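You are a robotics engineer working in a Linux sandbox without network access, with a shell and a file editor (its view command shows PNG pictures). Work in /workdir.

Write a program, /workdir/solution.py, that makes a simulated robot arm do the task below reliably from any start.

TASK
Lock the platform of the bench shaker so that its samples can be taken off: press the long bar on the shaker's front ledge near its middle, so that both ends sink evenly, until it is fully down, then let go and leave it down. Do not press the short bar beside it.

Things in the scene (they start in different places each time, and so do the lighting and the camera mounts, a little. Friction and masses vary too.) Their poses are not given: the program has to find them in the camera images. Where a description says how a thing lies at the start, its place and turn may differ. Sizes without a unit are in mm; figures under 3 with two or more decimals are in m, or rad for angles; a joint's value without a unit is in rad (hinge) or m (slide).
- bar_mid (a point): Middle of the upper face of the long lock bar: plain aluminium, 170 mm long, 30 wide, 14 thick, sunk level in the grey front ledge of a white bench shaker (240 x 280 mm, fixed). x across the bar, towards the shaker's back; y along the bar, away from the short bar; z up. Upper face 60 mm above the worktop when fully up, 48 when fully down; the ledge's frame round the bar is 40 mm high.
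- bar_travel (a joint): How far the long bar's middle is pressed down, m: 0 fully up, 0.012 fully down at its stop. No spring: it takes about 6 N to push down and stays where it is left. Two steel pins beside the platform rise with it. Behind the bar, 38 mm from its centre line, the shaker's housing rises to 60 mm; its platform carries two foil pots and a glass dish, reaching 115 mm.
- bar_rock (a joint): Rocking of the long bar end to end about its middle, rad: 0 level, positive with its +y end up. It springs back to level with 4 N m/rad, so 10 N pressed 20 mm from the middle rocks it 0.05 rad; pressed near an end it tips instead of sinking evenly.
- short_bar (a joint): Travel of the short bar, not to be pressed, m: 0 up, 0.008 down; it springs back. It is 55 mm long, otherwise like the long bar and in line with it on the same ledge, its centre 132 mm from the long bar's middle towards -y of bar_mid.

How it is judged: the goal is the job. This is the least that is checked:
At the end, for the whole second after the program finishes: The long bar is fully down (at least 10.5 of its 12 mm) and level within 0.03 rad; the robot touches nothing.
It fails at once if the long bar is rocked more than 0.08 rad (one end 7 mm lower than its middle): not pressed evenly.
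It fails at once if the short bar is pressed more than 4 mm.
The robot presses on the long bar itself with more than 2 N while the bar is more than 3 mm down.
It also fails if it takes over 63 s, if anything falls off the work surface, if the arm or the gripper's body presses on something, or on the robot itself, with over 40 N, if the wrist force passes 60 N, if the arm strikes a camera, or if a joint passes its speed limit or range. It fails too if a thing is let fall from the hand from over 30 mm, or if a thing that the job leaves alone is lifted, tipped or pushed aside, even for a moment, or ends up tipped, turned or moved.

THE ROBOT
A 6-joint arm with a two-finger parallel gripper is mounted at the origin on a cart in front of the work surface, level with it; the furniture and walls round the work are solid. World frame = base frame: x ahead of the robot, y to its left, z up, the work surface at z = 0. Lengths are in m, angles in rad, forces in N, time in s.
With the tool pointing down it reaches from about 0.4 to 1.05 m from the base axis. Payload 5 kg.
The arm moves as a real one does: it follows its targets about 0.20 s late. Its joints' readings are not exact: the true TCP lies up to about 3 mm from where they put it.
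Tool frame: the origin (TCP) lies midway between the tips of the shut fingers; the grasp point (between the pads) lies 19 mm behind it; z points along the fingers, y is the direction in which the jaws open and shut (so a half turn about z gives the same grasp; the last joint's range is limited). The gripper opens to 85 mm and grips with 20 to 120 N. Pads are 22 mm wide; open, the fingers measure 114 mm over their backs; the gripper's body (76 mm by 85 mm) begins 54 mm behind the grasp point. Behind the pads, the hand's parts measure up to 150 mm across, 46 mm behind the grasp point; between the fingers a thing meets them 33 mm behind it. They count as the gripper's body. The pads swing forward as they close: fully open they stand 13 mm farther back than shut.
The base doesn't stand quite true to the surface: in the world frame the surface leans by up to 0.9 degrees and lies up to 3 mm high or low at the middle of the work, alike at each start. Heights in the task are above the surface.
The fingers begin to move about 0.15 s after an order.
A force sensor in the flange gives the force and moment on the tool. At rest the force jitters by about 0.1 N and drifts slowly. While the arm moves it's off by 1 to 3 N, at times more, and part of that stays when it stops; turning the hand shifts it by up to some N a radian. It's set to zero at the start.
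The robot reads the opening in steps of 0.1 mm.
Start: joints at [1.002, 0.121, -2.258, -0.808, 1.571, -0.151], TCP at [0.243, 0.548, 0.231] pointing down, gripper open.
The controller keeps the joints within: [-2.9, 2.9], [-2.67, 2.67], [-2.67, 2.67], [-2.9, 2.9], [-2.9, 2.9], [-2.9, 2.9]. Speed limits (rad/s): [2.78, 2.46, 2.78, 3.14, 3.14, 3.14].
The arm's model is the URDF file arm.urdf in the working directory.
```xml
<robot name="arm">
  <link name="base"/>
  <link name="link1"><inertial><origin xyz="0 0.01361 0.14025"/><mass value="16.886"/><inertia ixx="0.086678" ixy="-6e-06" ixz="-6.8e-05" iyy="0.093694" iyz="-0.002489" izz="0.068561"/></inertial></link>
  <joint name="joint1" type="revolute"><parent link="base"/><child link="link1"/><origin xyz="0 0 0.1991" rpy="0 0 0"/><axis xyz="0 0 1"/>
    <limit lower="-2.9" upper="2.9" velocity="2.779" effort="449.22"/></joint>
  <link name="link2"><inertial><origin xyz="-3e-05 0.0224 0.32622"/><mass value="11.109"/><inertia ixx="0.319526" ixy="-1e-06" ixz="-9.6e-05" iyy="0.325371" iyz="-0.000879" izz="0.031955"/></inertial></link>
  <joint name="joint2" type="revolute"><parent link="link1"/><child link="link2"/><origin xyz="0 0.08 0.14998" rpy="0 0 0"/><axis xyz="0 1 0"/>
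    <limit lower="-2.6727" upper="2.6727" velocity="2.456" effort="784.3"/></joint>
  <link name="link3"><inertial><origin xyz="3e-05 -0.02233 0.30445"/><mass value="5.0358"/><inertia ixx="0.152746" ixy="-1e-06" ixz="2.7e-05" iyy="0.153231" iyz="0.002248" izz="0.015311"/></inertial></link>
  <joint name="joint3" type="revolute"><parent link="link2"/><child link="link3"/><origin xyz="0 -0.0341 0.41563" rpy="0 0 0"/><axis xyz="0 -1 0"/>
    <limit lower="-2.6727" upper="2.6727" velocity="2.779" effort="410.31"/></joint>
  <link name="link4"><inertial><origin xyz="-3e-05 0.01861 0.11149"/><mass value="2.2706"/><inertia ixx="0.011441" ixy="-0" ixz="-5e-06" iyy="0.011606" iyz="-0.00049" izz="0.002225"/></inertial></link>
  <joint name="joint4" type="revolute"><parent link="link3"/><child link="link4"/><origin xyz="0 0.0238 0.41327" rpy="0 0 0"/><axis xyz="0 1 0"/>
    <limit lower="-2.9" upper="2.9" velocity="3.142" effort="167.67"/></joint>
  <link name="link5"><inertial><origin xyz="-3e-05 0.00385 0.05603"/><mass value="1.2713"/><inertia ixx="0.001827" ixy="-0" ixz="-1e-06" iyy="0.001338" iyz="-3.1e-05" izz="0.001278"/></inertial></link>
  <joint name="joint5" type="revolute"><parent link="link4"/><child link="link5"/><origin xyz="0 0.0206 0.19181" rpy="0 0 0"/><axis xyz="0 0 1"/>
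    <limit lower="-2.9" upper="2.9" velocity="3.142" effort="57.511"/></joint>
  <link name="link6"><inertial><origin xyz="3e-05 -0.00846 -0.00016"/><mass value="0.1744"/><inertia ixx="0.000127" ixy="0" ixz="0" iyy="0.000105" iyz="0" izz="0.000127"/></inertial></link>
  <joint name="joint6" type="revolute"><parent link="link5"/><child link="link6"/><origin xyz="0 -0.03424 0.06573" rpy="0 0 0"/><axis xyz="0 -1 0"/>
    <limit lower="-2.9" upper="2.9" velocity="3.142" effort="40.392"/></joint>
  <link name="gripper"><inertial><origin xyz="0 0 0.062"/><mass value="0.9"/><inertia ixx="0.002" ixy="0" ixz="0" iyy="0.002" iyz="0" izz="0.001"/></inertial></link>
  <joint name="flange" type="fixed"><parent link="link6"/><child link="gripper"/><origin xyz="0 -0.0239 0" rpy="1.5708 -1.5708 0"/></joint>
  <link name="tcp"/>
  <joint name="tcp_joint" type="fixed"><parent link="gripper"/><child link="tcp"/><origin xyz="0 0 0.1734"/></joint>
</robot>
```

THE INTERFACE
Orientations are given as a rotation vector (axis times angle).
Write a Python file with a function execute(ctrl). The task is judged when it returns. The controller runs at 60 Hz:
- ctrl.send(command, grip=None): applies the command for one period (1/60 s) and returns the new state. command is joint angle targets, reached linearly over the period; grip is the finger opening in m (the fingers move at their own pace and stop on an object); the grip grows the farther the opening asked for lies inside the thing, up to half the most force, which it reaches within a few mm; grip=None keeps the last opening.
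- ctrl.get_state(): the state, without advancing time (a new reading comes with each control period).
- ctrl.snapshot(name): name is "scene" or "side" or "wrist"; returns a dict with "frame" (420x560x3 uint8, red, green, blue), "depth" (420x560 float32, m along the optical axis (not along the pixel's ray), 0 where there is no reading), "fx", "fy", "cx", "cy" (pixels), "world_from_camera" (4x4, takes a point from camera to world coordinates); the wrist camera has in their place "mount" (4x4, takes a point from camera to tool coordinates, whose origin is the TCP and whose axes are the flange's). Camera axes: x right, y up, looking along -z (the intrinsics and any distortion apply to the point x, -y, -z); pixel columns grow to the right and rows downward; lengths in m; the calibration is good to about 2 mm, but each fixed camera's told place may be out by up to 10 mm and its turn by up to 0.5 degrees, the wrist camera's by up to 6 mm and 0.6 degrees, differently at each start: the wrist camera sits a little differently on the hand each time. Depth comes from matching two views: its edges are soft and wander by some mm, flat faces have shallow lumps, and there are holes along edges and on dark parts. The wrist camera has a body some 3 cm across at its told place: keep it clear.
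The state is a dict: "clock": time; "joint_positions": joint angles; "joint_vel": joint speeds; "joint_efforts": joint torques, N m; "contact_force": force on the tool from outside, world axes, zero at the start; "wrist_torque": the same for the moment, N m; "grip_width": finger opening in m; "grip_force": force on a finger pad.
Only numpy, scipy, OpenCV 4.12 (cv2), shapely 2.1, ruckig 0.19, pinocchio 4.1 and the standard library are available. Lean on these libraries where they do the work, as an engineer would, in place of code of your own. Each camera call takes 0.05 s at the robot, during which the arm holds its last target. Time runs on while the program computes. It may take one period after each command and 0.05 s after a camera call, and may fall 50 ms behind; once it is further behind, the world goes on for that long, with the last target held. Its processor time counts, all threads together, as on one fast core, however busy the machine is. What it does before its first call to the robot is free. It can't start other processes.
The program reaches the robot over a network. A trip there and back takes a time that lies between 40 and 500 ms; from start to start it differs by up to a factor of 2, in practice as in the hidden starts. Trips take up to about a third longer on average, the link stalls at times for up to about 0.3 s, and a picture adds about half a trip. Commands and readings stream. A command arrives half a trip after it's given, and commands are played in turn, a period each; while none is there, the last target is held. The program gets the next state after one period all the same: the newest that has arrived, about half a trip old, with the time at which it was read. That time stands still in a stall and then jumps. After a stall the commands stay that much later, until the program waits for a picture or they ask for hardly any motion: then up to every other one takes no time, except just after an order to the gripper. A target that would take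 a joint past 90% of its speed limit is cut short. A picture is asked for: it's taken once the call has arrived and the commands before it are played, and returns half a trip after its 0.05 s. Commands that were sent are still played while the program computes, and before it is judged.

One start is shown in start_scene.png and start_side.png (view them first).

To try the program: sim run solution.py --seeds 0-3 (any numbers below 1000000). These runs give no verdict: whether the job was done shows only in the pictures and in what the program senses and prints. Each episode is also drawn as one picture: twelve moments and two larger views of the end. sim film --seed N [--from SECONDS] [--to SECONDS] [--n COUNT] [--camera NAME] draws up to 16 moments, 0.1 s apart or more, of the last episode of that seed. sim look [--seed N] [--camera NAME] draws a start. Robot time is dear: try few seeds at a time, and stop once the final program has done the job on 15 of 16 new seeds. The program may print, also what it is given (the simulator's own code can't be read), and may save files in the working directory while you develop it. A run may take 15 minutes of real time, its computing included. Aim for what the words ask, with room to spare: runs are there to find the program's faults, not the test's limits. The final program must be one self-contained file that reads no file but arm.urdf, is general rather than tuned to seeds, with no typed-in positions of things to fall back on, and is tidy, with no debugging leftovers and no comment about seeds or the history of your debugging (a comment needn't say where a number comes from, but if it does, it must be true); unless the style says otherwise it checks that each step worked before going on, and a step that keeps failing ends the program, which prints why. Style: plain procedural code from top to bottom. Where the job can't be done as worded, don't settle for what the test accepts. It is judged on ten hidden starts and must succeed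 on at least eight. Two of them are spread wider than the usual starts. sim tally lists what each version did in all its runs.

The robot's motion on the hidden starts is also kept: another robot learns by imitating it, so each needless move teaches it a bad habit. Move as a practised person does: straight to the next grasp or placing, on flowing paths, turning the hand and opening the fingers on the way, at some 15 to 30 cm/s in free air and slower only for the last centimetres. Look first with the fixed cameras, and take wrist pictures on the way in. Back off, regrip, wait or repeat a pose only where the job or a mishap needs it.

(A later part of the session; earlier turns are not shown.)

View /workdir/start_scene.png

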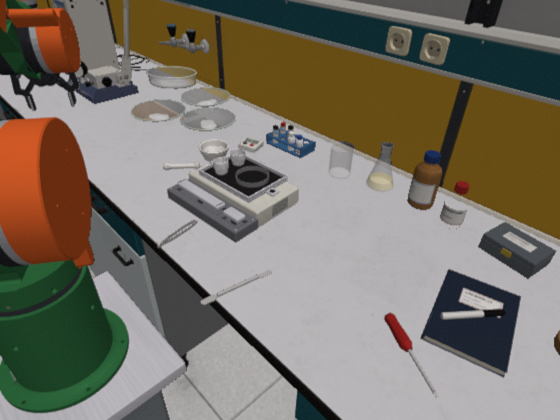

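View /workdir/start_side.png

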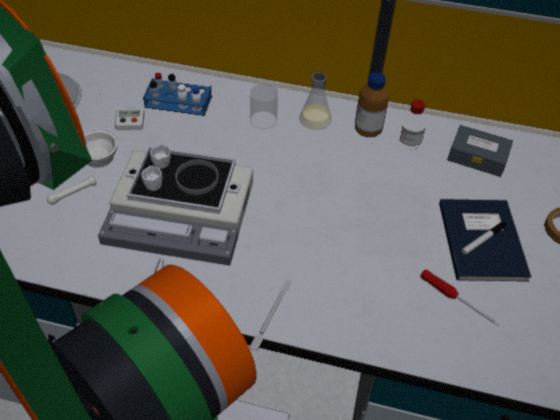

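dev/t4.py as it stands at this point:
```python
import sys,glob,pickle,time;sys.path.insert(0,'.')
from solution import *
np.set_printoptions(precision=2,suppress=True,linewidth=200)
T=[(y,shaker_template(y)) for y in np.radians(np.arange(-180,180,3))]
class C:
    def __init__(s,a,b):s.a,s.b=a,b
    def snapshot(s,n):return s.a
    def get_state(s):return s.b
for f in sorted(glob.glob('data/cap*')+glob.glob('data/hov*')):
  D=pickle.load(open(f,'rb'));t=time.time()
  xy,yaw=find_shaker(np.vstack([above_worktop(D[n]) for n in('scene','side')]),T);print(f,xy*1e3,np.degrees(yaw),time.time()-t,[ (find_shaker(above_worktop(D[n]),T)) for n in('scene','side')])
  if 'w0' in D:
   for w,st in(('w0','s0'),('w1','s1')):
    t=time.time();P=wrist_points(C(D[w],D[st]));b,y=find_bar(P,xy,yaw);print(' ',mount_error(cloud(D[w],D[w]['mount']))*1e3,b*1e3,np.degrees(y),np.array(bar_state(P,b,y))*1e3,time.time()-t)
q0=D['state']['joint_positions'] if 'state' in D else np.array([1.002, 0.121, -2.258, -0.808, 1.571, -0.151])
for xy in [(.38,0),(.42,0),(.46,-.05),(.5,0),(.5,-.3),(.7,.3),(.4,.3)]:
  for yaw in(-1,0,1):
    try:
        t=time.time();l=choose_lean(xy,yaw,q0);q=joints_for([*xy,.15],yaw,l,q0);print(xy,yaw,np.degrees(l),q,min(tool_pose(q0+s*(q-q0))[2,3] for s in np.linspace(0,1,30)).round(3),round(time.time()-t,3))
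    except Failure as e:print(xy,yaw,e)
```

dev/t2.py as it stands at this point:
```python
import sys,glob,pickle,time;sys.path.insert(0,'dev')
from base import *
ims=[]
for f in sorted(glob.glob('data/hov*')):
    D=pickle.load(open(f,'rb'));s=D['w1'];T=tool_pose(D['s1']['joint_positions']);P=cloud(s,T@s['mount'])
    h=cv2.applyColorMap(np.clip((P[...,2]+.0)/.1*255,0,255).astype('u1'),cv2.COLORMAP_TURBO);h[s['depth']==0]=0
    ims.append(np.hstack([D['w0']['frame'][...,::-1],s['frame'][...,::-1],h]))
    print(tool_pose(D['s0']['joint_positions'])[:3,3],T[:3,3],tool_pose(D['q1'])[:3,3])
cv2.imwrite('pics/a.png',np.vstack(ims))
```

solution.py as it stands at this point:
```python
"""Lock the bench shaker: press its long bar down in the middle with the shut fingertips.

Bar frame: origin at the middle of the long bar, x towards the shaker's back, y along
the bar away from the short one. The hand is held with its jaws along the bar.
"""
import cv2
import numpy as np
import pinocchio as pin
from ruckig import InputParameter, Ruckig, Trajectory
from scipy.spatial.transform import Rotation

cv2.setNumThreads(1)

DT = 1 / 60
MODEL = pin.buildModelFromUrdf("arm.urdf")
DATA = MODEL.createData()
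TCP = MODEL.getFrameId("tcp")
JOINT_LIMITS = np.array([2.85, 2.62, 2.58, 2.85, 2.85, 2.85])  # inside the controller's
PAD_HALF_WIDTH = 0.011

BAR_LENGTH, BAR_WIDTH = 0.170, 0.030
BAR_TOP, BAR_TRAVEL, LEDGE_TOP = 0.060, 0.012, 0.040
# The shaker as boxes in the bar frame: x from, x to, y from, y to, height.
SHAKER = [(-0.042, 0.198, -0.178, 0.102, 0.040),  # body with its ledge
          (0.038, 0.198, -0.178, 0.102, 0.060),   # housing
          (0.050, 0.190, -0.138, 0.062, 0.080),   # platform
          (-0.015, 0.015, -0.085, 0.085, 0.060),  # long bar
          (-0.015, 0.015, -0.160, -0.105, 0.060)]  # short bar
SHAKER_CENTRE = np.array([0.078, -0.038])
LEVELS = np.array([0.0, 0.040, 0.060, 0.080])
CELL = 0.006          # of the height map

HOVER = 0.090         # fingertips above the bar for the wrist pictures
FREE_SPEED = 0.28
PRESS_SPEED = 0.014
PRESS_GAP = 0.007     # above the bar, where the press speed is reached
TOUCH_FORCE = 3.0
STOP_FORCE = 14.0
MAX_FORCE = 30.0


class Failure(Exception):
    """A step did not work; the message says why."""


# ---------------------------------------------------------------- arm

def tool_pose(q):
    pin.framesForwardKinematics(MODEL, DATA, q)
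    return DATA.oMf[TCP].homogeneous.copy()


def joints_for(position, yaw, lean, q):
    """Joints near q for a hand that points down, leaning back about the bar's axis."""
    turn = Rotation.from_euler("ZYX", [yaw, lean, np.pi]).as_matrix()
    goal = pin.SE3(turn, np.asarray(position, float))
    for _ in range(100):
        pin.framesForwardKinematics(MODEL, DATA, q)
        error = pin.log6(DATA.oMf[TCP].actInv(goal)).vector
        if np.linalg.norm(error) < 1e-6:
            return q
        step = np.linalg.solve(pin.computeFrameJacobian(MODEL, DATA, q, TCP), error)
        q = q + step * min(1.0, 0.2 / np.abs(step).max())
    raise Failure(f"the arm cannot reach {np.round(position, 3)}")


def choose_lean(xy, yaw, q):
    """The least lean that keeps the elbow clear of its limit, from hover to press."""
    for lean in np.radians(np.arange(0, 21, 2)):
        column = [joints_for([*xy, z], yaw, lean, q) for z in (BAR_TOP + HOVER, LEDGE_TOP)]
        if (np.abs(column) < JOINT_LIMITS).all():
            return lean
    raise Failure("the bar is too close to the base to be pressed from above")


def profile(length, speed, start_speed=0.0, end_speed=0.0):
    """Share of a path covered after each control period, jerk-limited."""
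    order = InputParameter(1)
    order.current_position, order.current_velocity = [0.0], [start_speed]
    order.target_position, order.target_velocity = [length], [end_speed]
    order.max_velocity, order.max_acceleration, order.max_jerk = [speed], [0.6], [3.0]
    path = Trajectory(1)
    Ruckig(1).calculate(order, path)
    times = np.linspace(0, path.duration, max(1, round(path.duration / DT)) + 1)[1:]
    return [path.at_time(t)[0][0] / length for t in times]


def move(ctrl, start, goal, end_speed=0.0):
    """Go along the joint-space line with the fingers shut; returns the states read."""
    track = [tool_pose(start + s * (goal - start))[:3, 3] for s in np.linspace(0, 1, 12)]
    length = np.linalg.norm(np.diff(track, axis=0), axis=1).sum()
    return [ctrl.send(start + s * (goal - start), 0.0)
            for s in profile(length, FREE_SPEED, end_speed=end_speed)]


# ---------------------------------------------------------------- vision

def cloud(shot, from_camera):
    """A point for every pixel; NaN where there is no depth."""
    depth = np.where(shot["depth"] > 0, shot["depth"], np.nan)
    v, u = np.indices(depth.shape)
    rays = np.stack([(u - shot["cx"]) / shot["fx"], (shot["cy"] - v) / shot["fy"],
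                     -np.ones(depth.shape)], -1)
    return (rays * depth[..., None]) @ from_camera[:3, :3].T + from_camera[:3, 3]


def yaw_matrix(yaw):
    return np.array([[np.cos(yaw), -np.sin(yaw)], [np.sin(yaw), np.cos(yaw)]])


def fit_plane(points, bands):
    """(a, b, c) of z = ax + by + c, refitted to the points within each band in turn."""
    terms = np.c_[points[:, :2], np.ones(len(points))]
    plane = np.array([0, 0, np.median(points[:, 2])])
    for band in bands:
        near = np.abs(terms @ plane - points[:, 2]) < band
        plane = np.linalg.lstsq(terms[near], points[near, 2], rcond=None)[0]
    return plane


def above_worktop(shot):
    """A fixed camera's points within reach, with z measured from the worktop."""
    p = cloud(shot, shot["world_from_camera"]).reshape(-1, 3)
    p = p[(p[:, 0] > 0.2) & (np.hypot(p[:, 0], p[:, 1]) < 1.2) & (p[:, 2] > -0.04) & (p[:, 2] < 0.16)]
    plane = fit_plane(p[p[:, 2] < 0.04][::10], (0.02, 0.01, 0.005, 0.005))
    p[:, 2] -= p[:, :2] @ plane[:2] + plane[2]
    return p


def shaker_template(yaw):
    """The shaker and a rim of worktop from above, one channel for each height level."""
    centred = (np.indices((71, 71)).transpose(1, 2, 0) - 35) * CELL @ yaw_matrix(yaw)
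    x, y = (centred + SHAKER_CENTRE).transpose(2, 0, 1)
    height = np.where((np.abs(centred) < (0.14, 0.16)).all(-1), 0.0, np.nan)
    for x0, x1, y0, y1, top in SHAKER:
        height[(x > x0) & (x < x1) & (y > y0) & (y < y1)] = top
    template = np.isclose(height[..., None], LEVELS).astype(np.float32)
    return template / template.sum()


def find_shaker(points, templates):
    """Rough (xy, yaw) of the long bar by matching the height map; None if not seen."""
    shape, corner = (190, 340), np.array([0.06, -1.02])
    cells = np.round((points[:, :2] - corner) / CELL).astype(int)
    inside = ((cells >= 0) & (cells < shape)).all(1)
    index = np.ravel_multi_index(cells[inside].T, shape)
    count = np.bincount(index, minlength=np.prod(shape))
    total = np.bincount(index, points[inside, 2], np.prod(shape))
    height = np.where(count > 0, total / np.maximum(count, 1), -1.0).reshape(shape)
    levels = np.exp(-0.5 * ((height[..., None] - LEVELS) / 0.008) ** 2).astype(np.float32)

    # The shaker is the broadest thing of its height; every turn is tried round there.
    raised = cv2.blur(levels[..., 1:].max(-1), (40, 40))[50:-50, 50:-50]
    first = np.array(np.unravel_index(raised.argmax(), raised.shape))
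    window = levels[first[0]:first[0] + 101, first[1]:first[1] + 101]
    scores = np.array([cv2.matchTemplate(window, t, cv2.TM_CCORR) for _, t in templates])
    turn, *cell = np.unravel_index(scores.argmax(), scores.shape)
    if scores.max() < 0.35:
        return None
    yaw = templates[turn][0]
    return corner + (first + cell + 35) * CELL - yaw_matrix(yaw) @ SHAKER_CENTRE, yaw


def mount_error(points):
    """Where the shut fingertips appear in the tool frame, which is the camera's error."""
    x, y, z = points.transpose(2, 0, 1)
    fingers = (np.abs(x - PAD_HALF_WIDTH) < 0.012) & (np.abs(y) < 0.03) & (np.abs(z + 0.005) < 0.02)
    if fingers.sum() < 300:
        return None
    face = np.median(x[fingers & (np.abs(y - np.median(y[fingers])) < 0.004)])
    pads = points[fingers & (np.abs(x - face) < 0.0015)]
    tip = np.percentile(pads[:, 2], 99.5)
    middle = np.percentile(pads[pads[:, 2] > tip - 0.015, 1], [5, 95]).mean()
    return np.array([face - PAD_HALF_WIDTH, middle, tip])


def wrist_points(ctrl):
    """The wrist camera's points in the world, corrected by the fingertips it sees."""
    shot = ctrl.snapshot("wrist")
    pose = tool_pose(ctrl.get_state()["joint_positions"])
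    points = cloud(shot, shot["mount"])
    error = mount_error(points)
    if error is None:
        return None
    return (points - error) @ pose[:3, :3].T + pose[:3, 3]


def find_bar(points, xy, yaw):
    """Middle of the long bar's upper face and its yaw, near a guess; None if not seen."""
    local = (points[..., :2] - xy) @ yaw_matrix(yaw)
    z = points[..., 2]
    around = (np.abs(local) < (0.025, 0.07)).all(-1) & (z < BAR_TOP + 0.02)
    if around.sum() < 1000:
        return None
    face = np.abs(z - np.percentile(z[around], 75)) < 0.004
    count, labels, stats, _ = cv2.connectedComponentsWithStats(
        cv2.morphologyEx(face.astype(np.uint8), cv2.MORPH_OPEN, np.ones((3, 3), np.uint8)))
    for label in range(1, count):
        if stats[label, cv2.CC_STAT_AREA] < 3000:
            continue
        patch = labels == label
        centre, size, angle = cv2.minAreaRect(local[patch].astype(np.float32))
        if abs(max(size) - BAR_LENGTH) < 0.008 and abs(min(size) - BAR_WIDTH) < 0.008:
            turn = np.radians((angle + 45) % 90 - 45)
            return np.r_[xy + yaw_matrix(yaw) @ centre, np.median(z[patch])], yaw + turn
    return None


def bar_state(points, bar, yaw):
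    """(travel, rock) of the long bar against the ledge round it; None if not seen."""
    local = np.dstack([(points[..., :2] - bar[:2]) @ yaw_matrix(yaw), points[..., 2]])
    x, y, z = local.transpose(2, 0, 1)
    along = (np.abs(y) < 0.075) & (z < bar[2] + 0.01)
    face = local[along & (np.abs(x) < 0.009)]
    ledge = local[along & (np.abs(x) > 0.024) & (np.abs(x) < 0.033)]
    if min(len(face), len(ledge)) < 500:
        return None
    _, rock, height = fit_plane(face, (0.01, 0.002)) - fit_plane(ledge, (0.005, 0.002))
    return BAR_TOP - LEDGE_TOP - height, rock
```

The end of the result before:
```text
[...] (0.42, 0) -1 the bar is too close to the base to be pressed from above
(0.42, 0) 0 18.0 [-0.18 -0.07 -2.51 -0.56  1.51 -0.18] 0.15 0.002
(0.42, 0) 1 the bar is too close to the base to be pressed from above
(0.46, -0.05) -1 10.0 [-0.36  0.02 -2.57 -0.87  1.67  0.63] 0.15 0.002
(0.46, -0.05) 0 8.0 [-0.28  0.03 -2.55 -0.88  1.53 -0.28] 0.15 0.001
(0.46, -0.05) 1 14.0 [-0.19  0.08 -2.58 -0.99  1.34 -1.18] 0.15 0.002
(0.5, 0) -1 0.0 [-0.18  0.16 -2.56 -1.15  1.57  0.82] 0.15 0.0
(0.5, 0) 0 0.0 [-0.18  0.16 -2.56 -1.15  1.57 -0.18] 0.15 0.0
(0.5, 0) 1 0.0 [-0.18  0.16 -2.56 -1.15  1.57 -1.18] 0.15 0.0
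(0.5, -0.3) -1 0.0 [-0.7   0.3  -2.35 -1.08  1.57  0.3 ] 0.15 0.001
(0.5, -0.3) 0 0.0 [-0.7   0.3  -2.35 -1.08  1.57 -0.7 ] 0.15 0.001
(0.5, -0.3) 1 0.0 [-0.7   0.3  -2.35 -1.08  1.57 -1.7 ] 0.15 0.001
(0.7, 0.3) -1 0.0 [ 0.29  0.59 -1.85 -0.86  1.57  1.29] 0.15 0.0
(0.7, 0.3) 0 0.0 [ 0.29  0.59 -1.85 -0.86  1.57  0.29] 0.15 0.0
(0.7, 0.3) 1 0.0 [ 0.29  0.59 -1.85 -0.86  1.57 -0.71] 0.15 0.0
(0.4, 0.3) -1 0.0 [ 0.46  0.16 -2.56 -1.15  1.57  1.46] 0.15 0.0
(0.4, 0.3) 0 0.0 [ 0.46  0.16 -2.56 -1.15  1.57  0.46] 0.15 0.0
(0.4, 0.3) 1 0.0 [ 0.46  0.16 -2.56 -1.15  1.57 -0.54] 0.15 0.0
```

```bash
cd /workdir; python3 - <<'E'
s=open('solution.py').read()
s=s.replace("2.62, 2.58, 2.85","2.62, 2.62, 2.85")
a=s.index("def mount_error");b=s.index("def wrist_points")
s=s[:a]+'''def mount_error(points, camera):
    """Where the shut fingertips appear in the tool frame, which is the camera's error."""
    x, y, z = points.transpose(2, 0, 1)
    fingers = (np.abs(x - PAD_HALF_WIDTH) < 0.012) & (np.abs(y) < 0.03) & (np.abs(z + 0.005) < 0.02)
    if fingers.sum() < 300:
        return None
    side = np.median(x[fingers & (np.abs(y - np.median(y[fingers])) < 0.004)])
    # Depth is soft at the outline, so each ray is cut with the plane of the pads' side.
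    rays = points[fingers & (np.abs(x - side) < 0.0015)] - camera
    pads = camera + rays * (side - camera[0]) / rays[:, :1]
    tip = np.percentile(pads[:, 2], 99)
    middle = np.percentile(pads[pads[:, 2] > tip - 0.015, 1], [5, 95]).mean()
    return np.array([side - PAD_HALF_WIDTH, middle, tip])


'''+s[b:]
s=s.replace('mount_error(points)\n','mount_error(points, shot["mount"][:3, 3])\n')
open('solution.py','w').write(s)
E
sed -i "s/mount_error(cloud(D\[w\],D\[w\]\['mount'\]))/mount_error(cloud(D[w],D[w]['mount']),D[w]['mount'][:3,3])/" dev/t4.py; python3 dev/t4.py | tail -30|cut -c1-140
cat solution.py > dev/p2.py; cat >> dev/p2.py <<'E'
import pickle,time
def execute(ctrl):
    T=[(y,shaker_template(y)) for y in np.radians(np.arange(-120,121,3))]
    xy,yaw=find_shaker(np.vstack([above_worktop(ctrl.snapshot(n)) for n in('scene','side')]),T)
    q0=ctrl.get_state()['joint_positions'];lean=choose_lean(xy,yaw,q0);q1=joints_for([*xy,.15],yaw,lean,q0)
    move(ctrl,q0,q1);P=wrist_points(ctrl);bar,yaw=find_bar(P,xy,yaw);st=bar_state(P,bar,yaw);print(xy,bar,yaw,lean,st)
    lean=choose_lean(bar[:2],yaw,q0)
    z=bar[2]+PRESS_GAP;q=joints_for([*bar[:2],z],yaw,lean,q1)
    log=[(np.nan,s) for s in move(ctrl,q1,q,PRESS_SPEED)]
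    f0=log[0][1]['contact_force'][2]
    while z>bar[2]-0.02:
        z-=DT*(PRESS_SPEED if z>bar[2]-0.005 else 0.002);q=joints_for([*bar[:2],z],yaw,lean,q);s=ctrl.send(q);log.append((z,s))
        if s['contact_force'][2]-f0>13:break
    for i in range(50):log.append((z,ctrl.send(q)))
    q1=joints_for([*bar[:2],.15],yaw,lean,q)
    log+=[(np.nan,s) for s in move(ctrl,q,q1)]
    print(bar_state(wrist_points(ctrl),bar,yaw))
    pickle.dump((bar,st,lean,log),open('data/press_%d.pkl'%int(time.time()*1000),'wb'))
E
sim run dev/p2.py --seeds 4-6
cat > dev/t5.py <<'E'
import sys,glob,pickle;sys.path.insert(0,'.')
from solution import *
for f in sorted(glob.glob('data/press*')):
    bar,st,lean,log=pickle.load(open(f,'rb'));print(f,bar,st,lean)
    for z,s in log[::6]:
        p=tool_pose(s['joint_positions'])[:3,3]-bar
        print('%.2f cmd %.2f  act %.2f (%.2f %.2f) F %.1f %.1f %.1f'%(s['clock'],(z-bar[2])*1e3,p[2]*1e3,p[0]*1e3,p[1]*1e3,*s['contact_force']),s['grip_width'])
E
python3 dev/t5.py
```

```text
data/hov_1799221178611.pkl [468.49 -57.11] -14.999999999999998 0.27727532386779785 [(array([ 0.47, -0.06]), np.float64(-0.20943951023931956)
  [ -0.2    1.65 -10.37] [457.51 -69.01  49.32] -14.076408624649046 [0.11 0.41] 0.03667926788330078
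  [ -0.23   1.59 -10.3 ] [457.91 -68.02  49.46] -13.77963364124298 [0.14 0.46] 0.031977176666259766
data/hov_1799221178644.pkl [531.56 246.24] -18.0 0.2717270851135254 [(array([0.53, 0.24]), np.float64(-0.3141592653589793)), (array([0.53, 0
  [ 4.01  1.42 -2.09] [527.17 241.76  52.58] -20.011192321777344 [0.72 0.93] 0.03128767013549805
  [ 4.02  1.54 -2.09] [526.59 242.8   52.7 ] -20.129478454589844 [0.71 0.33] 0.033127784729003906
data/hov_1799221178987.pkl [502.4   75.95] -6.000000000000001 0.28543567657470703 [(array([0.5 , 0.08]), np.float64(-0.10471975511965978)), 
  [ 1.22 -0.   -0.47] [504.42  70.42  50.8 ] -4.910492897033692 [2.   0.51] 0.03451848030090332
  [ 1.22  0.02 -0.47] [504.44  71.35  50.89] -4.266040563583375 [2.01 0.09] 0.031761884689331055
(0.38, 0) -1 the bar is too close to the base to be pressed from above
(0.38, 0) 0 the bar is too close to the base to be pressed from above
(0.38, 0) 1 the bar is too close to the base to be pressed from above
(0.42, 0) -1 the bar is too close to the base to be pressed from above
(0.42, 0) 0 14.0 [-0.19 -0.08 -2.57 -0.67  1.52 -0.19] 0.15 0.002
(0.42, 0) 1 the bar is too close to the base to be pressed from above
(0.46, -0.05) -1 6.000000000000001 [-0.34  0.04 -2.61 -0.99  1.64  0.66] 0.15 0.001
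(0.46, -0.05) 0 4.0 [-0.29  0.05 -2.61 -1.02  1.55 -0.29] 0.15 0.001
(0.46, -0.05) 1 8.0 [-0.24  0.08 -2.61 -1.08  1.44 -1.23] 0.15 0.001
(0.5, 0) -1 0.0 [-0.18  0.16 -2.56 -1.15  1.57  0.82] 0.15 0.0
(0.5, 0) 0 0.0 [-0.18  0.16 -2.56 -1.15  1.57 -0.18] 0.15 0.0
(0.5, 0) 1 0.0 [-0.18  0.16 -2.56 -1.15  1.57 -1.18] 0.15 0.0
(0.5, -0.3) -1 0.0 [-0.7   0.3  -2.35 -1.08  1.57  0.3 ] 0.15 0.001
(0.5, -0.3) 0 0.0 [-0.7   0.3  -2.35 -1.08  1.57 -0.7 ] 0.15 0.001
(0.5, -0.3) 1 0.0 [-0.7   0.3  -2.35 -1.08  1.57 -1.7 ] 0.15 0.001
(0.7, 0.3) -1 0.0 [ 0.29  0.59 -1.85 -0.86  1.57  1.29] 0.15 0.0
(0.7, 0.3) 0 0.0 [ 0.29  0.59 -1.85 -0.86  1.57  0.29] 0.15 0.0
(0.7, 0.3) 1 0.0 [ 0.29  0.59 -1.85 -0.86  1.57 -0.71] 0.15 0.0
(0.4, 0.3) -1 0.0 [ 0.46  0.16 -2.56 -1.15  1.57  1.46] 0.15 0.001
(0.4, 0.3) 0 0.0 [ 0.46  0.16 -2.56 -1.15  1.57  0.46] 0.15 0.0
(0.4, 0.3) 1 0.0 [ 0.46  0.16 -2.56 -1.15  1.57 -0.54] 0.15 0.0
seed 4: ran (10.68 s, 0.17 s of it while the program computed)
  peaks (forces smoothed over 0.04 s; joint_speed as a share of its limit): {'wrist_N': 37.63, 'joint_speed': 0.33}
  printed:
    [0.50239937 0.07594505] [0.50403883 0.06793545 0.05058948] -0.09533364255445996 0.0 (np.float64(0.00200913589545703), np.float64(0.00018819755700556426))
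    (np.float64(0.012357134022799678), np.float64(-0.001007117487816761))
seed 5: ran (9.53 s, 0.17 s of it while the program computed)
  peaks (forces smoothed over 0.04 s; joint_speed as a share of its limit): {'wrist_N': 27.98, 'joint_speed': 0.25}
  printed:
    [0.53156024 0.24624347] [0.52849894 0.23959162 0.05214902] -0.3613751141152666 0.0 (np.float64(0.0007295288694970717), np.float64(0.00046619796648034867))
    (np.float64(0.012287650080567675), np.float64(-0.000477538783855716))
seed 6: ran (10.74 s, 0.17 s of it while the program computed)
  peaks (forces smoothed over 0.04 s; joint_speed as a share of its limit): {'wrist_N': 33.25, 'joint_speed': 0.37}
  printed:
    [ 0.46849291 -0.05710693] [ 0.45647585 -0.07051942  0.04918019] -0.25311220729787864 0.03490658503988659 (np.float64(0.00010577088832949832), np.float64(-0.0004194463996100295))
    (np.float64(0.012212236472491294), np.float64(-0.0005956956507434594))
seed 4 drawn, picture: /workdir/pics/film_10_4.png
seed 5 drawn, picture: /workdir/pics/film_10_5.png
seed 6 drawn, picture: /workdir/pics/film_10_6.png
3 run
data/press_1799221324328.pkl [0.52849894 0.23959162 0.05214902] (np.float64(0.0007295288694970717), np.float64(0.00046619796648034867)) 0.0
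3.49 cmd nan  act 98.40 (2.60 8.21) F 5.0 -2.5 -0.8 0.0
3.59 cmd nan  act 98.47 (2.76 7.96) F 4.8 -2.1 -0.7 0.0
3.69 cmd nan  act 98.36 (2.84 7.64) F 5.2 -2.3 -0.2 0.0
3.79 cmd nan  act 98.13 (2.90 7.27) F 5.3 -2.7 -0.4 0.0
3.89 cmd nan  act 97.93 (3.01 7.00) F 4.8 -2.3 -0.2 0.0
3.99 cmd nan  act 97.42 (3.52 6.90) F 4.8 -2.3 0.6 0.0
4.09 cmd nan  act 94.59 (4.60 6.88) F 5.1 -2.6 0.9 0.0
4.19 cmd nan  act 86.36 (5.69 6.58) F 4.9 -2.5 1.3 0.0
4.29 cmd nan  act 72.08 (5.92 5.75) F 5.1 -2.8 1.1 0.0
4.39 cmd nan  act 54.28 (5.07 4.44) F 5.8 -2.6 1.2 0.0
4.49 cmd 6.53  act 36.00 (3.15 2.82) F 5.1 -2.1 0.6 0.0
4.59 cmd 5.13  act 20.30 (0.60 1.19) F 6.0 -3.5 -0.2 0.0
4.69 cmd 3.73  act 9.84 (-1.45 0.01) F 5.7 -2.3 -0.5 0.0
4.79 cmd 2.33  act 6.45 (-1.50 -0.23) F -0.4 -2.4 5.2 -0.0
4.89 cmd 0.93  act 7.51 (-0.07 0.11) F 4.8 -2.5 -0.6 0.0
4.99 cmd -0.47  act 8.19 (0.88 0.33) F 4.9 -2.6 0.2 0.0
5.09 cmd -1.87  act 6.40 (0.47 0.20) F 6.9 -1.5 6.8 0.0
5.19 cmd -3.27  act 4.15 (0.42 0.13) F 10.1 -0.5 7.7 0.0
5.29 cmd -4.67  act 2.18 (0.41 0.12) F 10.9 -0.4 6.7 0.0
5.39 cmd -5.27  act 0.83 (0.43 0.13) F 11.2 -0.0 6.3 0.0
5.49 cmd -5.47  act -0.39 (0.48 0.14) F 10.8 -0.7 6.3 0.0
5.59 cmd -5.67  act -1.75 (0.48 0.14) F 10.9 -0.6 6.6 0.0
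5.69 cmd -5.87  act -3.12 (0.47 0.13) F 11.7 -0.5 6.6 0.0
5.79 cmd -6.07  act -4.11 (0.38 0.11) F 11.9 -0.7 7.7 0.0
5.89 cmd -6.13  act -4.24 (0.57 0.18) F 5.6 -0.5 15.0 0.0
5.99 cmd -6.13  act -4.27 (0.61 0.20) F 3.7 -0.4 16.7 0.0
6.09 cmd -6.13  act -4.32 (0.65 0.21) F 1.8 -0.7 20.2 0.0
6.19 cmd -6.13  act -4.39 (0.70 0.22) F -0.5 -1.5 25.5 0.0
6.29 cmd -6.13  act -4.43 (0.71 0.24) F -1.7 -1.8 27.2 0.0
6.39 cmd -6.13  act -4.42 (0.73 0.23) F -2.0 -1.7 27.5 0.0
6.49 cmd -6.13  act -4.42 (0.73 0.23) F -2.0 -1.8 27.2 0.0
6.59 cmd -6.13  act -4.42 (0.73 0.23) F -2.0 -1.6 27.3 0.0
6.69 cmd nan  act -4.42 (0.73 0.23) F -1.9 -1.8 27.0 0.0
6.79 cmd nan  act -4.41 (0.74 0.24) F -1.9 -1.7 26.8 0.0
6.89 cmd nan  act -4.42 (0.73 0.23) F -2.0 -1.6 27.2 0.0
6.99 cmd nan  act -4.42 (0.72 0.23) F -1.8 -1.6 27.1 0.0
7.09 cmd nan  act -4.41 (0.73 0.24) F -1.9 -1.6 27.2 0.0
7.19 cmd nan  act -4.27 (0.48 0.15) F 9.4 0.6 13.3 0.0
7.29 cmd nan  act -2.48 (-0.36 -0.10) F 5.2 -3.0 -1.0 0.0
7.39 cmd nan  act 6.04 (0.60 0.16) F 6.1 -3.8 -1.6 0.0
7.49 cmd nan  act 21.41 (2.37 0.66) F 6.6 -2.4 -0.8 0.0
7.59 cmd nan  act 40.93 (3.91 1.08) F 5.4 -3.3 -0.7 0.0
7.69 cmd nan  act 61.49 (4.71 1.30) F 4.7 -3.1 -0.2 0.0
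data/press_1799221324673.pkl [0.50403883 0.06793545 0.05058948] (np.float64(0.00200913589545703), np.float64(0.00018819755700556426)) 0.0
4.36 cmd nan  act 99.76 (-1.43 9.32) F 0.7 6.3 0.1 0.0
4.46 cmd nan  act 99.69 (-1.50 9.07) F 0.8 6.4 -0.2 0.0
4.56 cmd nan  act 99.59 (-1.58 8.75) F 0.7 6.7 -0.2 0.0
4.66 cmd nan  act 99.50 (-1.62 8.45) F 1.2 6.5 -0.1 0.0
4.77 cmd nan  act 99.46 (-1.62 8.23) F 0.7 6.4 0.2 0.0
4.86 cmd nan  act 99.45 (-1.53 8.12) F 0.8 6.4 0.4 0.0
4.96 cmd nan  act 99.06 (-0.96 7.96) F 0.3 6.8 0.5 0.0
5.06 cmd nan  act 96.18 (0.29 7.55) F 0.3 6.9 0.4 0.0
5.16 cmd nan  act 87.70 (1.52 6.74) F 0.8 6.6 0.7 0.0
5.26 cmd nan  act 73.62 (2.60 5.51) F 1.2 5.6 1.1 0.0
5.36 cmd 6.53  act 55.77 (2.86 4.06) F 0.1 7.1 0.3 0.0
5.47 cmd 5.13  act 35.32 (1.21 2.51) F 0.4 6.2 -0.1 0.0
5.56 cmd 3.73  act 20.33 (-1.25 1.49) F 0.9 7.0 -0.6 0.0
5.67 cmd 2.33  act 8.59 (-3.67 0.70) F 0.7 6.0 -0.0 0.0
5.76 cmd 0.93  act 4.94 (-3.75 0.38) F -5.7 8.7 5.8 0.0
5.86 cmd -0.47  act 6.13 (-1.42 0.18) F 0.5 5.8 -0.1 0.0
5.96 cmd -1.87  act 8.03 (1.18 0.05) F 0.0 6.2 0.2 0.0
6.07 cmd -3.27  act 6.98 (1.72 0.00) F 0.7 6.2 -0.3 0.0
6.16 cmd -4.67  act 4.38 (1.00 0.02) F 5.5 6.6 7.1 0.0
6.26 cmd -5.27  act 2.23 (1.01 0.00) F 6.2 7.5 7.6 0.0
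6.37 cmd -5.47  act 0.52 (1.03 -0.00) F 5.5 7.2 7.5 0.0
6.46 cmd -5.67  act -0.62 (1.05 -0.01) F 5.4 7.6 7.0 0.0
6.56 cmd -5.87  act -1.89 (1.08 0.00) F 5.5 8.1 7.4 0.0
6.67 cmd -6.07  act -3.36 (1.04 0.00) F 7.4 7.7 7.0 0.0
6.76 cmd -6.27  act -4.21 (1.05 0.01) F 7.8 8.3 12.0 0.0
6.86 cmd -6.30  act -4.32 (1.23 -0.00) F -0.8 8.6 20.2 0.0
6.96 cmd -6.30  act -4.34 (1.27 0.00) F -2.8 8.7 21.3 0.0
7.07 cmd -6.30  act -4.40 (1.31 0.00) F -4.9 8.7 25.5 0.0
7.17 cmd -6.30  act -4.47 (1.35 -0.01) F -7.0 8.4 30.9 0.0
7.26 cmd -6.30  act -4.54 (1.38 -0.01) F -8.3 8.5 35.4 0.0
7.36 cmd -6.30  act -4.55 (1.40 -0.01) F -9.4 8.4 36.7 0.0
7.46 cmd -6.30  act -4.55 (1.40 -0.01) F -9.4 8.5 36.6 0.0
7.56 cmd -6.30  act -4.56 (1.39 -0.00) F -9.5 8.5 36.2 0.0
7.67 cmd nan  act -4.55 (1.40 -0.01) F -9.6 8.3 36.1 0.0
7.77 cmd nan  act -4.55 (1.40 -0.01) F -9.7 8.4 36.3 0.0
7.86 cmd nan  act -4.55 (1.40 -0.01) F -9.6 8.4 36.1 0.0
7.97 cmd nan  act -4.55 (1.41 -0.02) F -9.4 8.3 36.1 0.0
8.06 cmd nan  act -4.55 (1.40 -0.01) F -9.4 8.4 36.1 0.0
8.16 cmd nan  act -4.55 (1.38 -0.01) F -8.5 8.4 35.9 0.0
8.26 cmd nan  act -4.24 (1.00 -0.01) F 9.6 8.5 11.0 0.0
8.36 cmd nan  act -1.67 (0.37 0.01) F 0.4 6.8 -1.1 0.0
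8.46 cmd nan  act 7.98 (1.86 -0.09) F -0.4 6.5 -1.0 0.0
8.56 cmd nan  act 23.96 (3.90 -0.21) F -0.3 5.9 -1.2 0.0
8.66 cmd nan  act 44.14 (5.76 -0.29) F 1.3 5.8 -0.2 0.0
data/press_1799221324733.pkl [ 0.45647585 -0.07051942  0.04918019] (np.float64(0.00010577088832949832), np.float64(-0.0004194463996100295)) 0.06981317007977318
4.59 cmd nan  act 101.03 (12.58 14.68) F 3.3 -7.3 0.0 0.0
4.69 cmd nan  act 100.97 (12.43 14.46) F 3.3 -7.0 -0.1 0.0
4.79 cmd nan  act 100.89 (12.27 14.20) F 3.2 -7.2 0.1 0.0
4.89 cmd nan  act 100.84 (12.15 13.91) F 3.3 -6.9 -0.3 0.0
4.99 cmd nan  act 100.85 (12.12 13.68) F 3.0 -6.9 -0.4 0.0
5.09 cmd nan  act 101.17 (12.51 13.32) F 2.8 -7.0 -0.2 0.0
5.19 cmd nan  act 100.24 (13.48 12.46) F 3.0 -6.8 0.2 0.0
5.29 cmd nan  act 94.63 (14.33 10.89) F 3.2 -6.7 1.1 0.0
5.39 cmd nan  act 82.92 (14.24 8.72) F 3.6 -7.0 0.5 0.0
5.49 cmd nan  act 66.46 (12.78 6.30) F 3.9 -7.7 1.5 0.0
5.59 cmd 6.77  act 47.67 (9.65 4.15) F 3.8 -6.9 0.8 0.0
5.69 cmd 5.37  act 29.77 (5.34 2.65) F 2.5 -6.5 0.4 0.0
5.79 cmd 3.97  act 15.86 (1.12 1.86) F 2.3 -7.7 -0.5 0.0
5.89 cmd 2.57  act 7.89 (-1.42 1.40) F 4.0 -7.4 0.1 0.0
5.99 cmd 1.17  act 6.30 (-1.04 0.81) F -0.2 -3.3 4.4 0.0
6.09 cmd -0.23  act 7.16 (0.24 0.09) F 3.0 -7.1 0.7 0.0
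6.19 cmd -1.63  act 7.07 (0.83 -0.19) F 2.9 -6.9 -0.1 0.0
6.29 cmd -3.03  act 5.29 (0.52 -0.11) F 8.6 -7.7 7.4 0.0
6.39 cmd -4.43  act 3.19 (0.46 -0.11) F 9.1 -7.7 6.6 -0.0
6.49 cmd -5.23  act 1.49 (0.41 -0.09) F 9.0 -7.6 6.3 -0.0
6.59 cmd -5.43  act 0.18 (0.43 -0.10) F 9.4 -7.5 6.2 -0.0
6.69 cmd -5.63  act -1.11 (0.45 -0.10) F 9.1 -7.4 6.4 -0.0
6.79 cmd -5.83  act -2.49 (0.45 -0.10) F 9.7 -6.7 7.0 -0.0
6.89 cmd -6.03  act -3.85 (0.29 -0.05) F 9.0 -7.8 6.6 -0.0
6.99 cmd -6.13  act -4.33 (0.45 -0.12) F 3.4 -6.2 18.2 -0.0
7.09 cmd -6.13  act -4.40 (0.52 -0.14) F 0.8 -5.4 21.4 -0.0
7.19 cmd -6.13  act -4.44 (0.56 -0.16) F -0.7 -5.1 23.3 -0.0
7.29 cmd -6.13  act -4.53 (0.61 -0.17) F -2.0 -4.7 27.5 0.0
7.39 cmd -6.13  act -4.61 (0.63 -0.18) F -3.1 -4.5 31.6 0.0
7.49 cmd -6.13  act -4.64 (0.65 -0.19) F -3.7 -4.5 32.7 0.0
7.59 cmd -6.13  act -4.63 (0.66 -0.19) F -4.0 -4.6 32.8 0.0
7.69 cmd -6.13  act -4.64 (0.65 -0.19) F -4.1 -4.2 32.4 0.0
7.79 cmd nan  act -4.64 (0.65 -0.20) F -3.7 -4.6 32.5 0.0
7.89 cmd nan  act -4.63 (0.65 -0.19) F -4.2 -4.3 32.5 0.0
7.99 cmd nan  act -4.63 (0.65 -0.19) F -3.9 -4.2 32.4 0.0
8.09 cmd nan  act -4.63 (0.65 -0.20) F -3.8 -4.3 32.3 0.0
8.19 cmd nan  act -4.63 (0.66 -0.19) F -4.1 -4.4 32.7 0.0
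8.29 cmd nan  act -4.63 (0.56 -0.16) F -0.5 -5.7 32.8 0.0
8.39 cmd nan  act -3.98 (-0.02 0.04) F 6.3 -7.9 3.3 -0.0
8.49 cmd nan  act -0.16 (-0.73 0.26) F 3.2 -6.8 -1.3 0.0
8.59 cmd nan  act 10.89 (0.94 -0.37) F 2.8 -7.2 -1.3 0.0
8.69 cmd nan  act 28.37 (3.64 -1.36) F 2.7 -7.2 -0.1 0.0
8.79 cmd nan  act 49.52 (5.83 -2.14) F 3.3 -7.1 -0.8 0.0
```

```bash
cd /workdir; python3 - <<'E'
s=open('solution.py').read()
a=s.index("HOVER = ");b=s.index("class Failure")
s=s[:a]+'''HOVER = 0.090         # fingertips above the bar for the wrist pictures
PRESS_GAP = 0.009     # above the bar, where the hand has slowed to the press speed
FREE_SPEED, PRESS_SPEED, CREEP_SPEED = 0.27, 0.016, 0.0008
TOUCH_FORCE = 3.0
STOP_RISE = 4.0       # force above the bar's sliding force that marks its stop
JAM_FORCE = 25.0
PRESS_TRIES = 3


'''+s[b:]
s=s.replace("PAD_HALF_WIDTH = 0.011\n","PAD_HALF_WIDTH = 0.011\nTIP_OUTLINE = -0.007  # tool z at which the shut fingertips end in the depth picture\n")
s=s.replace("middle, tip])","middle, tip - TIP_OUTLINE])")
s=s.replace("(np.abs(z + 0.005) < 0.02)","(np.abs(z - TIP_OUTLINE) < 0.022)")
s=s.replace("[speed], [0.6], [3.0]","[FREE_SPEED], [0.45], [1.5]")
s=s.replace("def profile(length, speed, start_speed=0.0, end_speed=0.0):","def profile(length, end_speed):")
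s=s.replace("    order.current_position, order.current_velocity = [0.0], [start_speed]\n","    order.current_position = [0.0]\n")
a=s.index("def move(");b=s.index("# ---------------------------------------------------------------- vision")
s=s[:a]+'''def move(ctrl, start, goal, end_speed=0.0):
    """Go along the joint-space line, shutting the fingers on the way; returns the goal."""
    track = [tool_pose(start + s * (goal - start))[:3, 3] for s in np.linspace(0, 1, 12)]
    length = np.linalg.norm(np.diff(track, axis=0), axis=1).sum()
    for s in profile(length, end_speed):
        ctrl.send(start + s * (goal - start), 0.0)
    return goal


'''+s[b:]
s=s.replace('''def wrist_points(ctrl):
    """The wrist camera's points in the world, corrected by the fingertips it sees."""
    shot = ctrl.snapshot("wrist")
    pose = tool_pose(ctrl.get_state()["joint_positions"])
    points = cloud(shot, shot["mount"])
    error = mount_error(points, shot["mount"][:3, 3])
    if error is None:
        return None
    return (points - error) @ pose[:3, :3].T + pose[:3, 3]
''','''def wrist_points(ctrl, q):
    """The wrist camera's points in the world, corrected by the fingertips it sees."""
    for _ in range(round(ARM_LAG / DT)):
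        ctrl.send(q)
    for _ in range(3):
        shot = ctrl.snapshot("wrist")
        pose = tool_pose(ctrl.get_state()["joint_positions"])
        points = cloud(shot, shot["mount"])
        error = mount_error(points, shot["mount"][:3, 3])
        if error is not None:
            return (points - error) @ pose[:3, :3].T + pose[:3, 3]
    raise Failure("the wrist camera does not see the fingertips shut")
''')
s=s.replace("DT = 1 / 60\n","DT = 1 / 60\nARM_LAG = 0.2\n")
s+='''

# ---------------------------------------------------------------- the job

def press(ctrl, q, xy, yaw, lean, stop, left):
    """Push the bar down until its stop is felt; returns the last target and any trouble.

    stop is the TCP height at which the stop is expected, left the travel that remains.
    Readings come late, so the hand slows to a creep by position, before the stop is felt.
    """
    rest_force = ctrl.get_state()["contact_force"][2]
    z = stop + left + PRESS_GAP
    q = move(ctrl, q, joints_for([*xy, z], yaw, lean, q), PRESS_SPEED)
    creep_from = stop + 0.0015
    pushes, touch = [], None
    while z > stop - 0.005:
        z -= DT * np.clip(7.0 * (z - creep_from), CREEP_SPEED, PRESS_SPEED)
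        q = joints_for([*xy, z], yaw, lean, q)
        state = ctrl.send(q)
        force = state["contact_force"][2] - rest_force
        height = tool_pose(state["joint_positions"])[2, 3]
        if force < TOUCH_FORCE:
            if len(pushes) < 4:
                pushes = []
            continue
        if not pushes:
            touch = height
        pushes.append(force)
        if len(pushes) == 4:
            creep_from = max(touch - left, stop - 0.001) - 0.0006
        if touch - height > left - 0.003 and force > np.median(pushes) + STOP_RISE:
            return q, None
        if force > JAM_FORCE:
            return q, "the bar resisted before its stop"
    return q, "the bar's stop was not felt"


def lock_shaker(ctrl):
    templates = [(yaw, shaker_template(yaw)) for yaw in np.radians(np.arange(-120, 121, 3))]

    # Find the shaker with the fixed cameras.
    for _ in range(3):
        points = np.vstack([above_worktop(ctrl.snapshot(name)) for name in ("scene", "side")])
        rough = find_shaker(points, templates)
        if rough is not None:
            break
    else:
        raise Failure("the fixed cameras do not show the shaker")
    xy, yaw = rough

    # Go above the long bar and measure it; a higher view only if it is not seen whole.
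    q = ctrl.get_state()["joint_positions"]
    lean = choose_lean(xy, yaw, q)
    for hover in (HOVER, HOVER + 0.04, HOVER + 0.08):
        q = move(ctrl, q, joints_for([*xy, BAR_TOP + hover], yaw, lean, q))
        points = wrist_points(ctrl, q)
        found = find_bar(points, xy, yaw)
        seen = found and bar_state(points, *found)
        if seen:
            break
    else:
        raise Failure("the wrist camera does not show the long bar")
    (bar, yaw), (travel, rock) = found, seen
    xy = bar[:2]
    lean = choose_lean(xy, yaw, q)
    stop = bar[2] - (BAR_TRAVEL - travel) + PAD_HALF_WIDTH * np.sin(lean)

    # Press, let go, and see from above that the bar stays down and level.
    for _ in range(PRESS_TRIES):
        q, trouble = press(ctrl, q, xy, yaw, lean, stop, max(BAR_TRAVEL - travel, 0.0))
        if trouble:
            print(f"Press: {trouble}.")
        q = move(ctrl, q, joints_for([*xy, LEDGE_TOP + HOVER], yaw, lean, q))
        seen = bar_state(wrist_points(ctrl, q), bar, yaw)
        if seen is None:
            raise Failure("the long bar cannot be seen after the press")
        travel, rock = seen
        print(f"The long bar is {travel * 1000:.1f} mm down and rocked {rock:.3f} rad.")
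        if travel > BAR_TRAVEL - 0.0008 and abs(rock) < 0.015:
            return
    raise Failure(f"the long bar is not fully down and level after {PRESS_TRIES} presses")


def execute(ctrl):
    try:
        lock_shaker(ctrl)
        print("The platform is locked.")
    except Failure as failure:
        print(f"Stopped: {failure}.")
'''
open('solution.py','w').write(s)
E
cat > dev/wrap.py <<'E'

import pickle,time
_ex=execute;_press=press;_fb=find_bar;REC={'log':[],'shots':[],'press':[],'bar':[]}
def press(ctrl,*a):
    i=len(REC['log']);r=_press(ctrl,*a);REC['press'].append((i,len(REC['log']),a));return r
def find_bar(*a):
    r=_fb(*a);REC['bar'].append((a[1:],r));return r
class W:
    def __init__(s,c):s.c=c
    def get_state(s):return s.c.get_state()
    def send(s,q,g=None):
        st=s.c.send(q,g);REC['log'].append((q,st));return st
    def snapshot(s,n):
        r=s.c.snapshot(n);REC['shots'].append((n,r,s.c.get_state()));return r
def execute(ctrl):
    _ex(W(ctrl));f='data/run_%d.pkl'%int(time.time()*1000);print(f);pickle.dump(REC,open(f,'wb'))
E
cat > dev/an.py <<'E'
import sys,glob,pickle;sys.path.insert(0,'.')
from solution import *
import matplotlib
E
cat > dev/an.py <<'E'
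import sys,glob,pickle;sys.path.insert(0,'.')
from solution import *
np.set_printoptions(precision=1,suppress=True,linewidth=200)
n=int(sys.argv[1]);ims=[]
for f in sorted(glob.glob('data/run*'))[-n:]:
    R=pickle.load(open(f,'rb'));i,j,(q,xy,yaw,lean,stop,left)=R['press'][0];L=R['log']
    c=np.array([tool_pose(q)[:3,3] for q,_ in L]);a=np.array([tool_pose(s['joint_positions'])[:3,3] for _,s in L]);F=np.array([s['contact_force'] for _,s in L]);t=np.array([s['clock'] for _,s in L])
    Fz=F[:,2]-F[i-1,2];k=i+np.argmax(Fz[i:]>3)
    (cxy,cy),_=R['bar'][0];w=[s for n_,s,_ in R['shots'] if n_=='wrist'][0]
    print(f[-9:-4],'xy',xy*1e3,'yaw %.0f lean %.0f'%(np.degrees(yaw),np.degrees(lean)),'coarse err',(cxy-xy)*1e3,'mount',mount_error(cloud(w,w['mount']),w['mount'][:3,3])*1e3,'left %.1f touch err %.1f felt travel %.1f slide %.1f Fmax %.1f vmax %.2f presses %d'%(left*1e3,(a[k,2]-stop-left)*1e3,(a[k,2]-a[i:,2].min())*1e3,np.median(Fz[k:j]),Fz.max(),np.linalg.norm(np.diff(c,axis=0),axis=1).max()*60,len(R['press'])),'xy err',(a[k,:2]-xy)*1e3)
    I=np.full((400,640,3),255,'u1');x=np.arange(len(L)-i)*2
    for y in(0,left):cv2.line(I,(0,int(370-y*1e4)),(640,int(370-y*1e4)),(200,200,200))
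    for v,col in(((c[i:,2]-stop)*1e4,(255,0,0)),((a[i:,2]-stop)*1e4,(0,150,0)),(Fz[i:]*10,(0,0,255))):cv2.polylines(I,[np.c_[x,370-v].astype('i4')],0,col)
    ims.append(I)
while len(ims)%2:ims.append(ims[0]*0)
cv2.imwrite('pics/a.png',np.vstack([np.hstack(ims[i:i+2]) for i in range(0,len(ims),2)]))
E
cat solution.py dev/wrap.py > dev/logged.py; sim run dev/logged.py --seeds 0-3; python3 dev/an.py 4
```

View /workdir/pics/a.png

```text
seed 0: ran (11.57 s, 0.21 s of it while the program computed)
  peaks (forces smoothed over 0.04 s; joint_speed as a share of its limit): {'wrist_N': 22.38, 'joint_speed': 0.2}
  printed:
    The long bar is 12.0 mm down and rocked -0.000 rad.
    The platform is locked.
    data/run_1799221421313.pkl
seed 1: ran (11.76 s, 0.27 s of it while the program computed)
  peaks (forces smoothed over 0.04 s; joint_speed as a share of its limit): {'wrist_N': 23.91, 'joint_speed': 0.26}
  printed:
    The long bar is 12.0 mm down and rocked 0.000 rad.
    The platform is locked.
    data/run_1799221421076.pkl
seed 2: ran (11.69 s, 0.22 s of it while the program computed)
  peaks (forces smoothed over 0.04 s; joint_speed as a share of its limit): {'wrist_N': 22.59, 'joint_speed': 0.23}
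  printed:
    The long bar is 12.1 mm down and rocked 0.000 rad.
    The platform is locked.
    data/run_1799221421401.pkl
seed 3: ran (11.47 s, 0.21 s of it while the program computed)
  peaks (forces smoothed over 0.04 s; joint_speed as a share of its limit): {'wrist_N': 23.21, 'joint_speed': 0.19}
  printed:
    The long bar is 12.1 mm down and rocked 0.001 rad.
    The platform is locked.
    data/run_1799221421242.pkl
seed 0 drawn, picture: /workdir/pics/film_14_0.png
seed 1 drawn, picture: /workdir/pics/film_14_1.png
seed 2 drawn, picture: /workdir/pics/film_14_2.png
seed 3 drawn, picture: /workdir/pics/film_14_3.png
4 run
21076 xy [475.1  37.6] yaw 33 lean 2 coarse err [ 8.8 -0.2] mount [-2.7 -4.3  0.8] left 11.8 touch err 0.6 felt travel 11.9 slide 7.0 Fmax 22.2 vmax 0.29 presses 1 xy err [-0.1  0. ]
21242 xy [560.  -63.2] yaw -24 lean 0 coarse err [ 8.2 -2.3] mount [ 0.7  0.1 -1.2] left 11.4 touch err 0.2 felt travel 11.6 slide 7.2 Fmax 19.9 vmax 0.27 presses 1 xy err [-0.2  0. ]
21313 xy [547.2  -4.7] yaw -43 lean 0 coarse err [-3.7  1.2] mount [-3.1  1.9 -0.7] left 10.3 touch err 0.4 felt travel 10.4 slide 7.2 Fmax 20.3 vmax 0.28 presses 1 xy err [-0. -0.]
21401 xy [513.8 -63.8] yaw -32 lean 0 coarse err [7.7 9.7] mount [-4.5  0.5  2.5] left 10.1 touch err -0.1 felt travel 10.2 slide 7.0 Fmax 20.3 vmax 0.28 presses 1 xy err [-0.1  0. ]
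```

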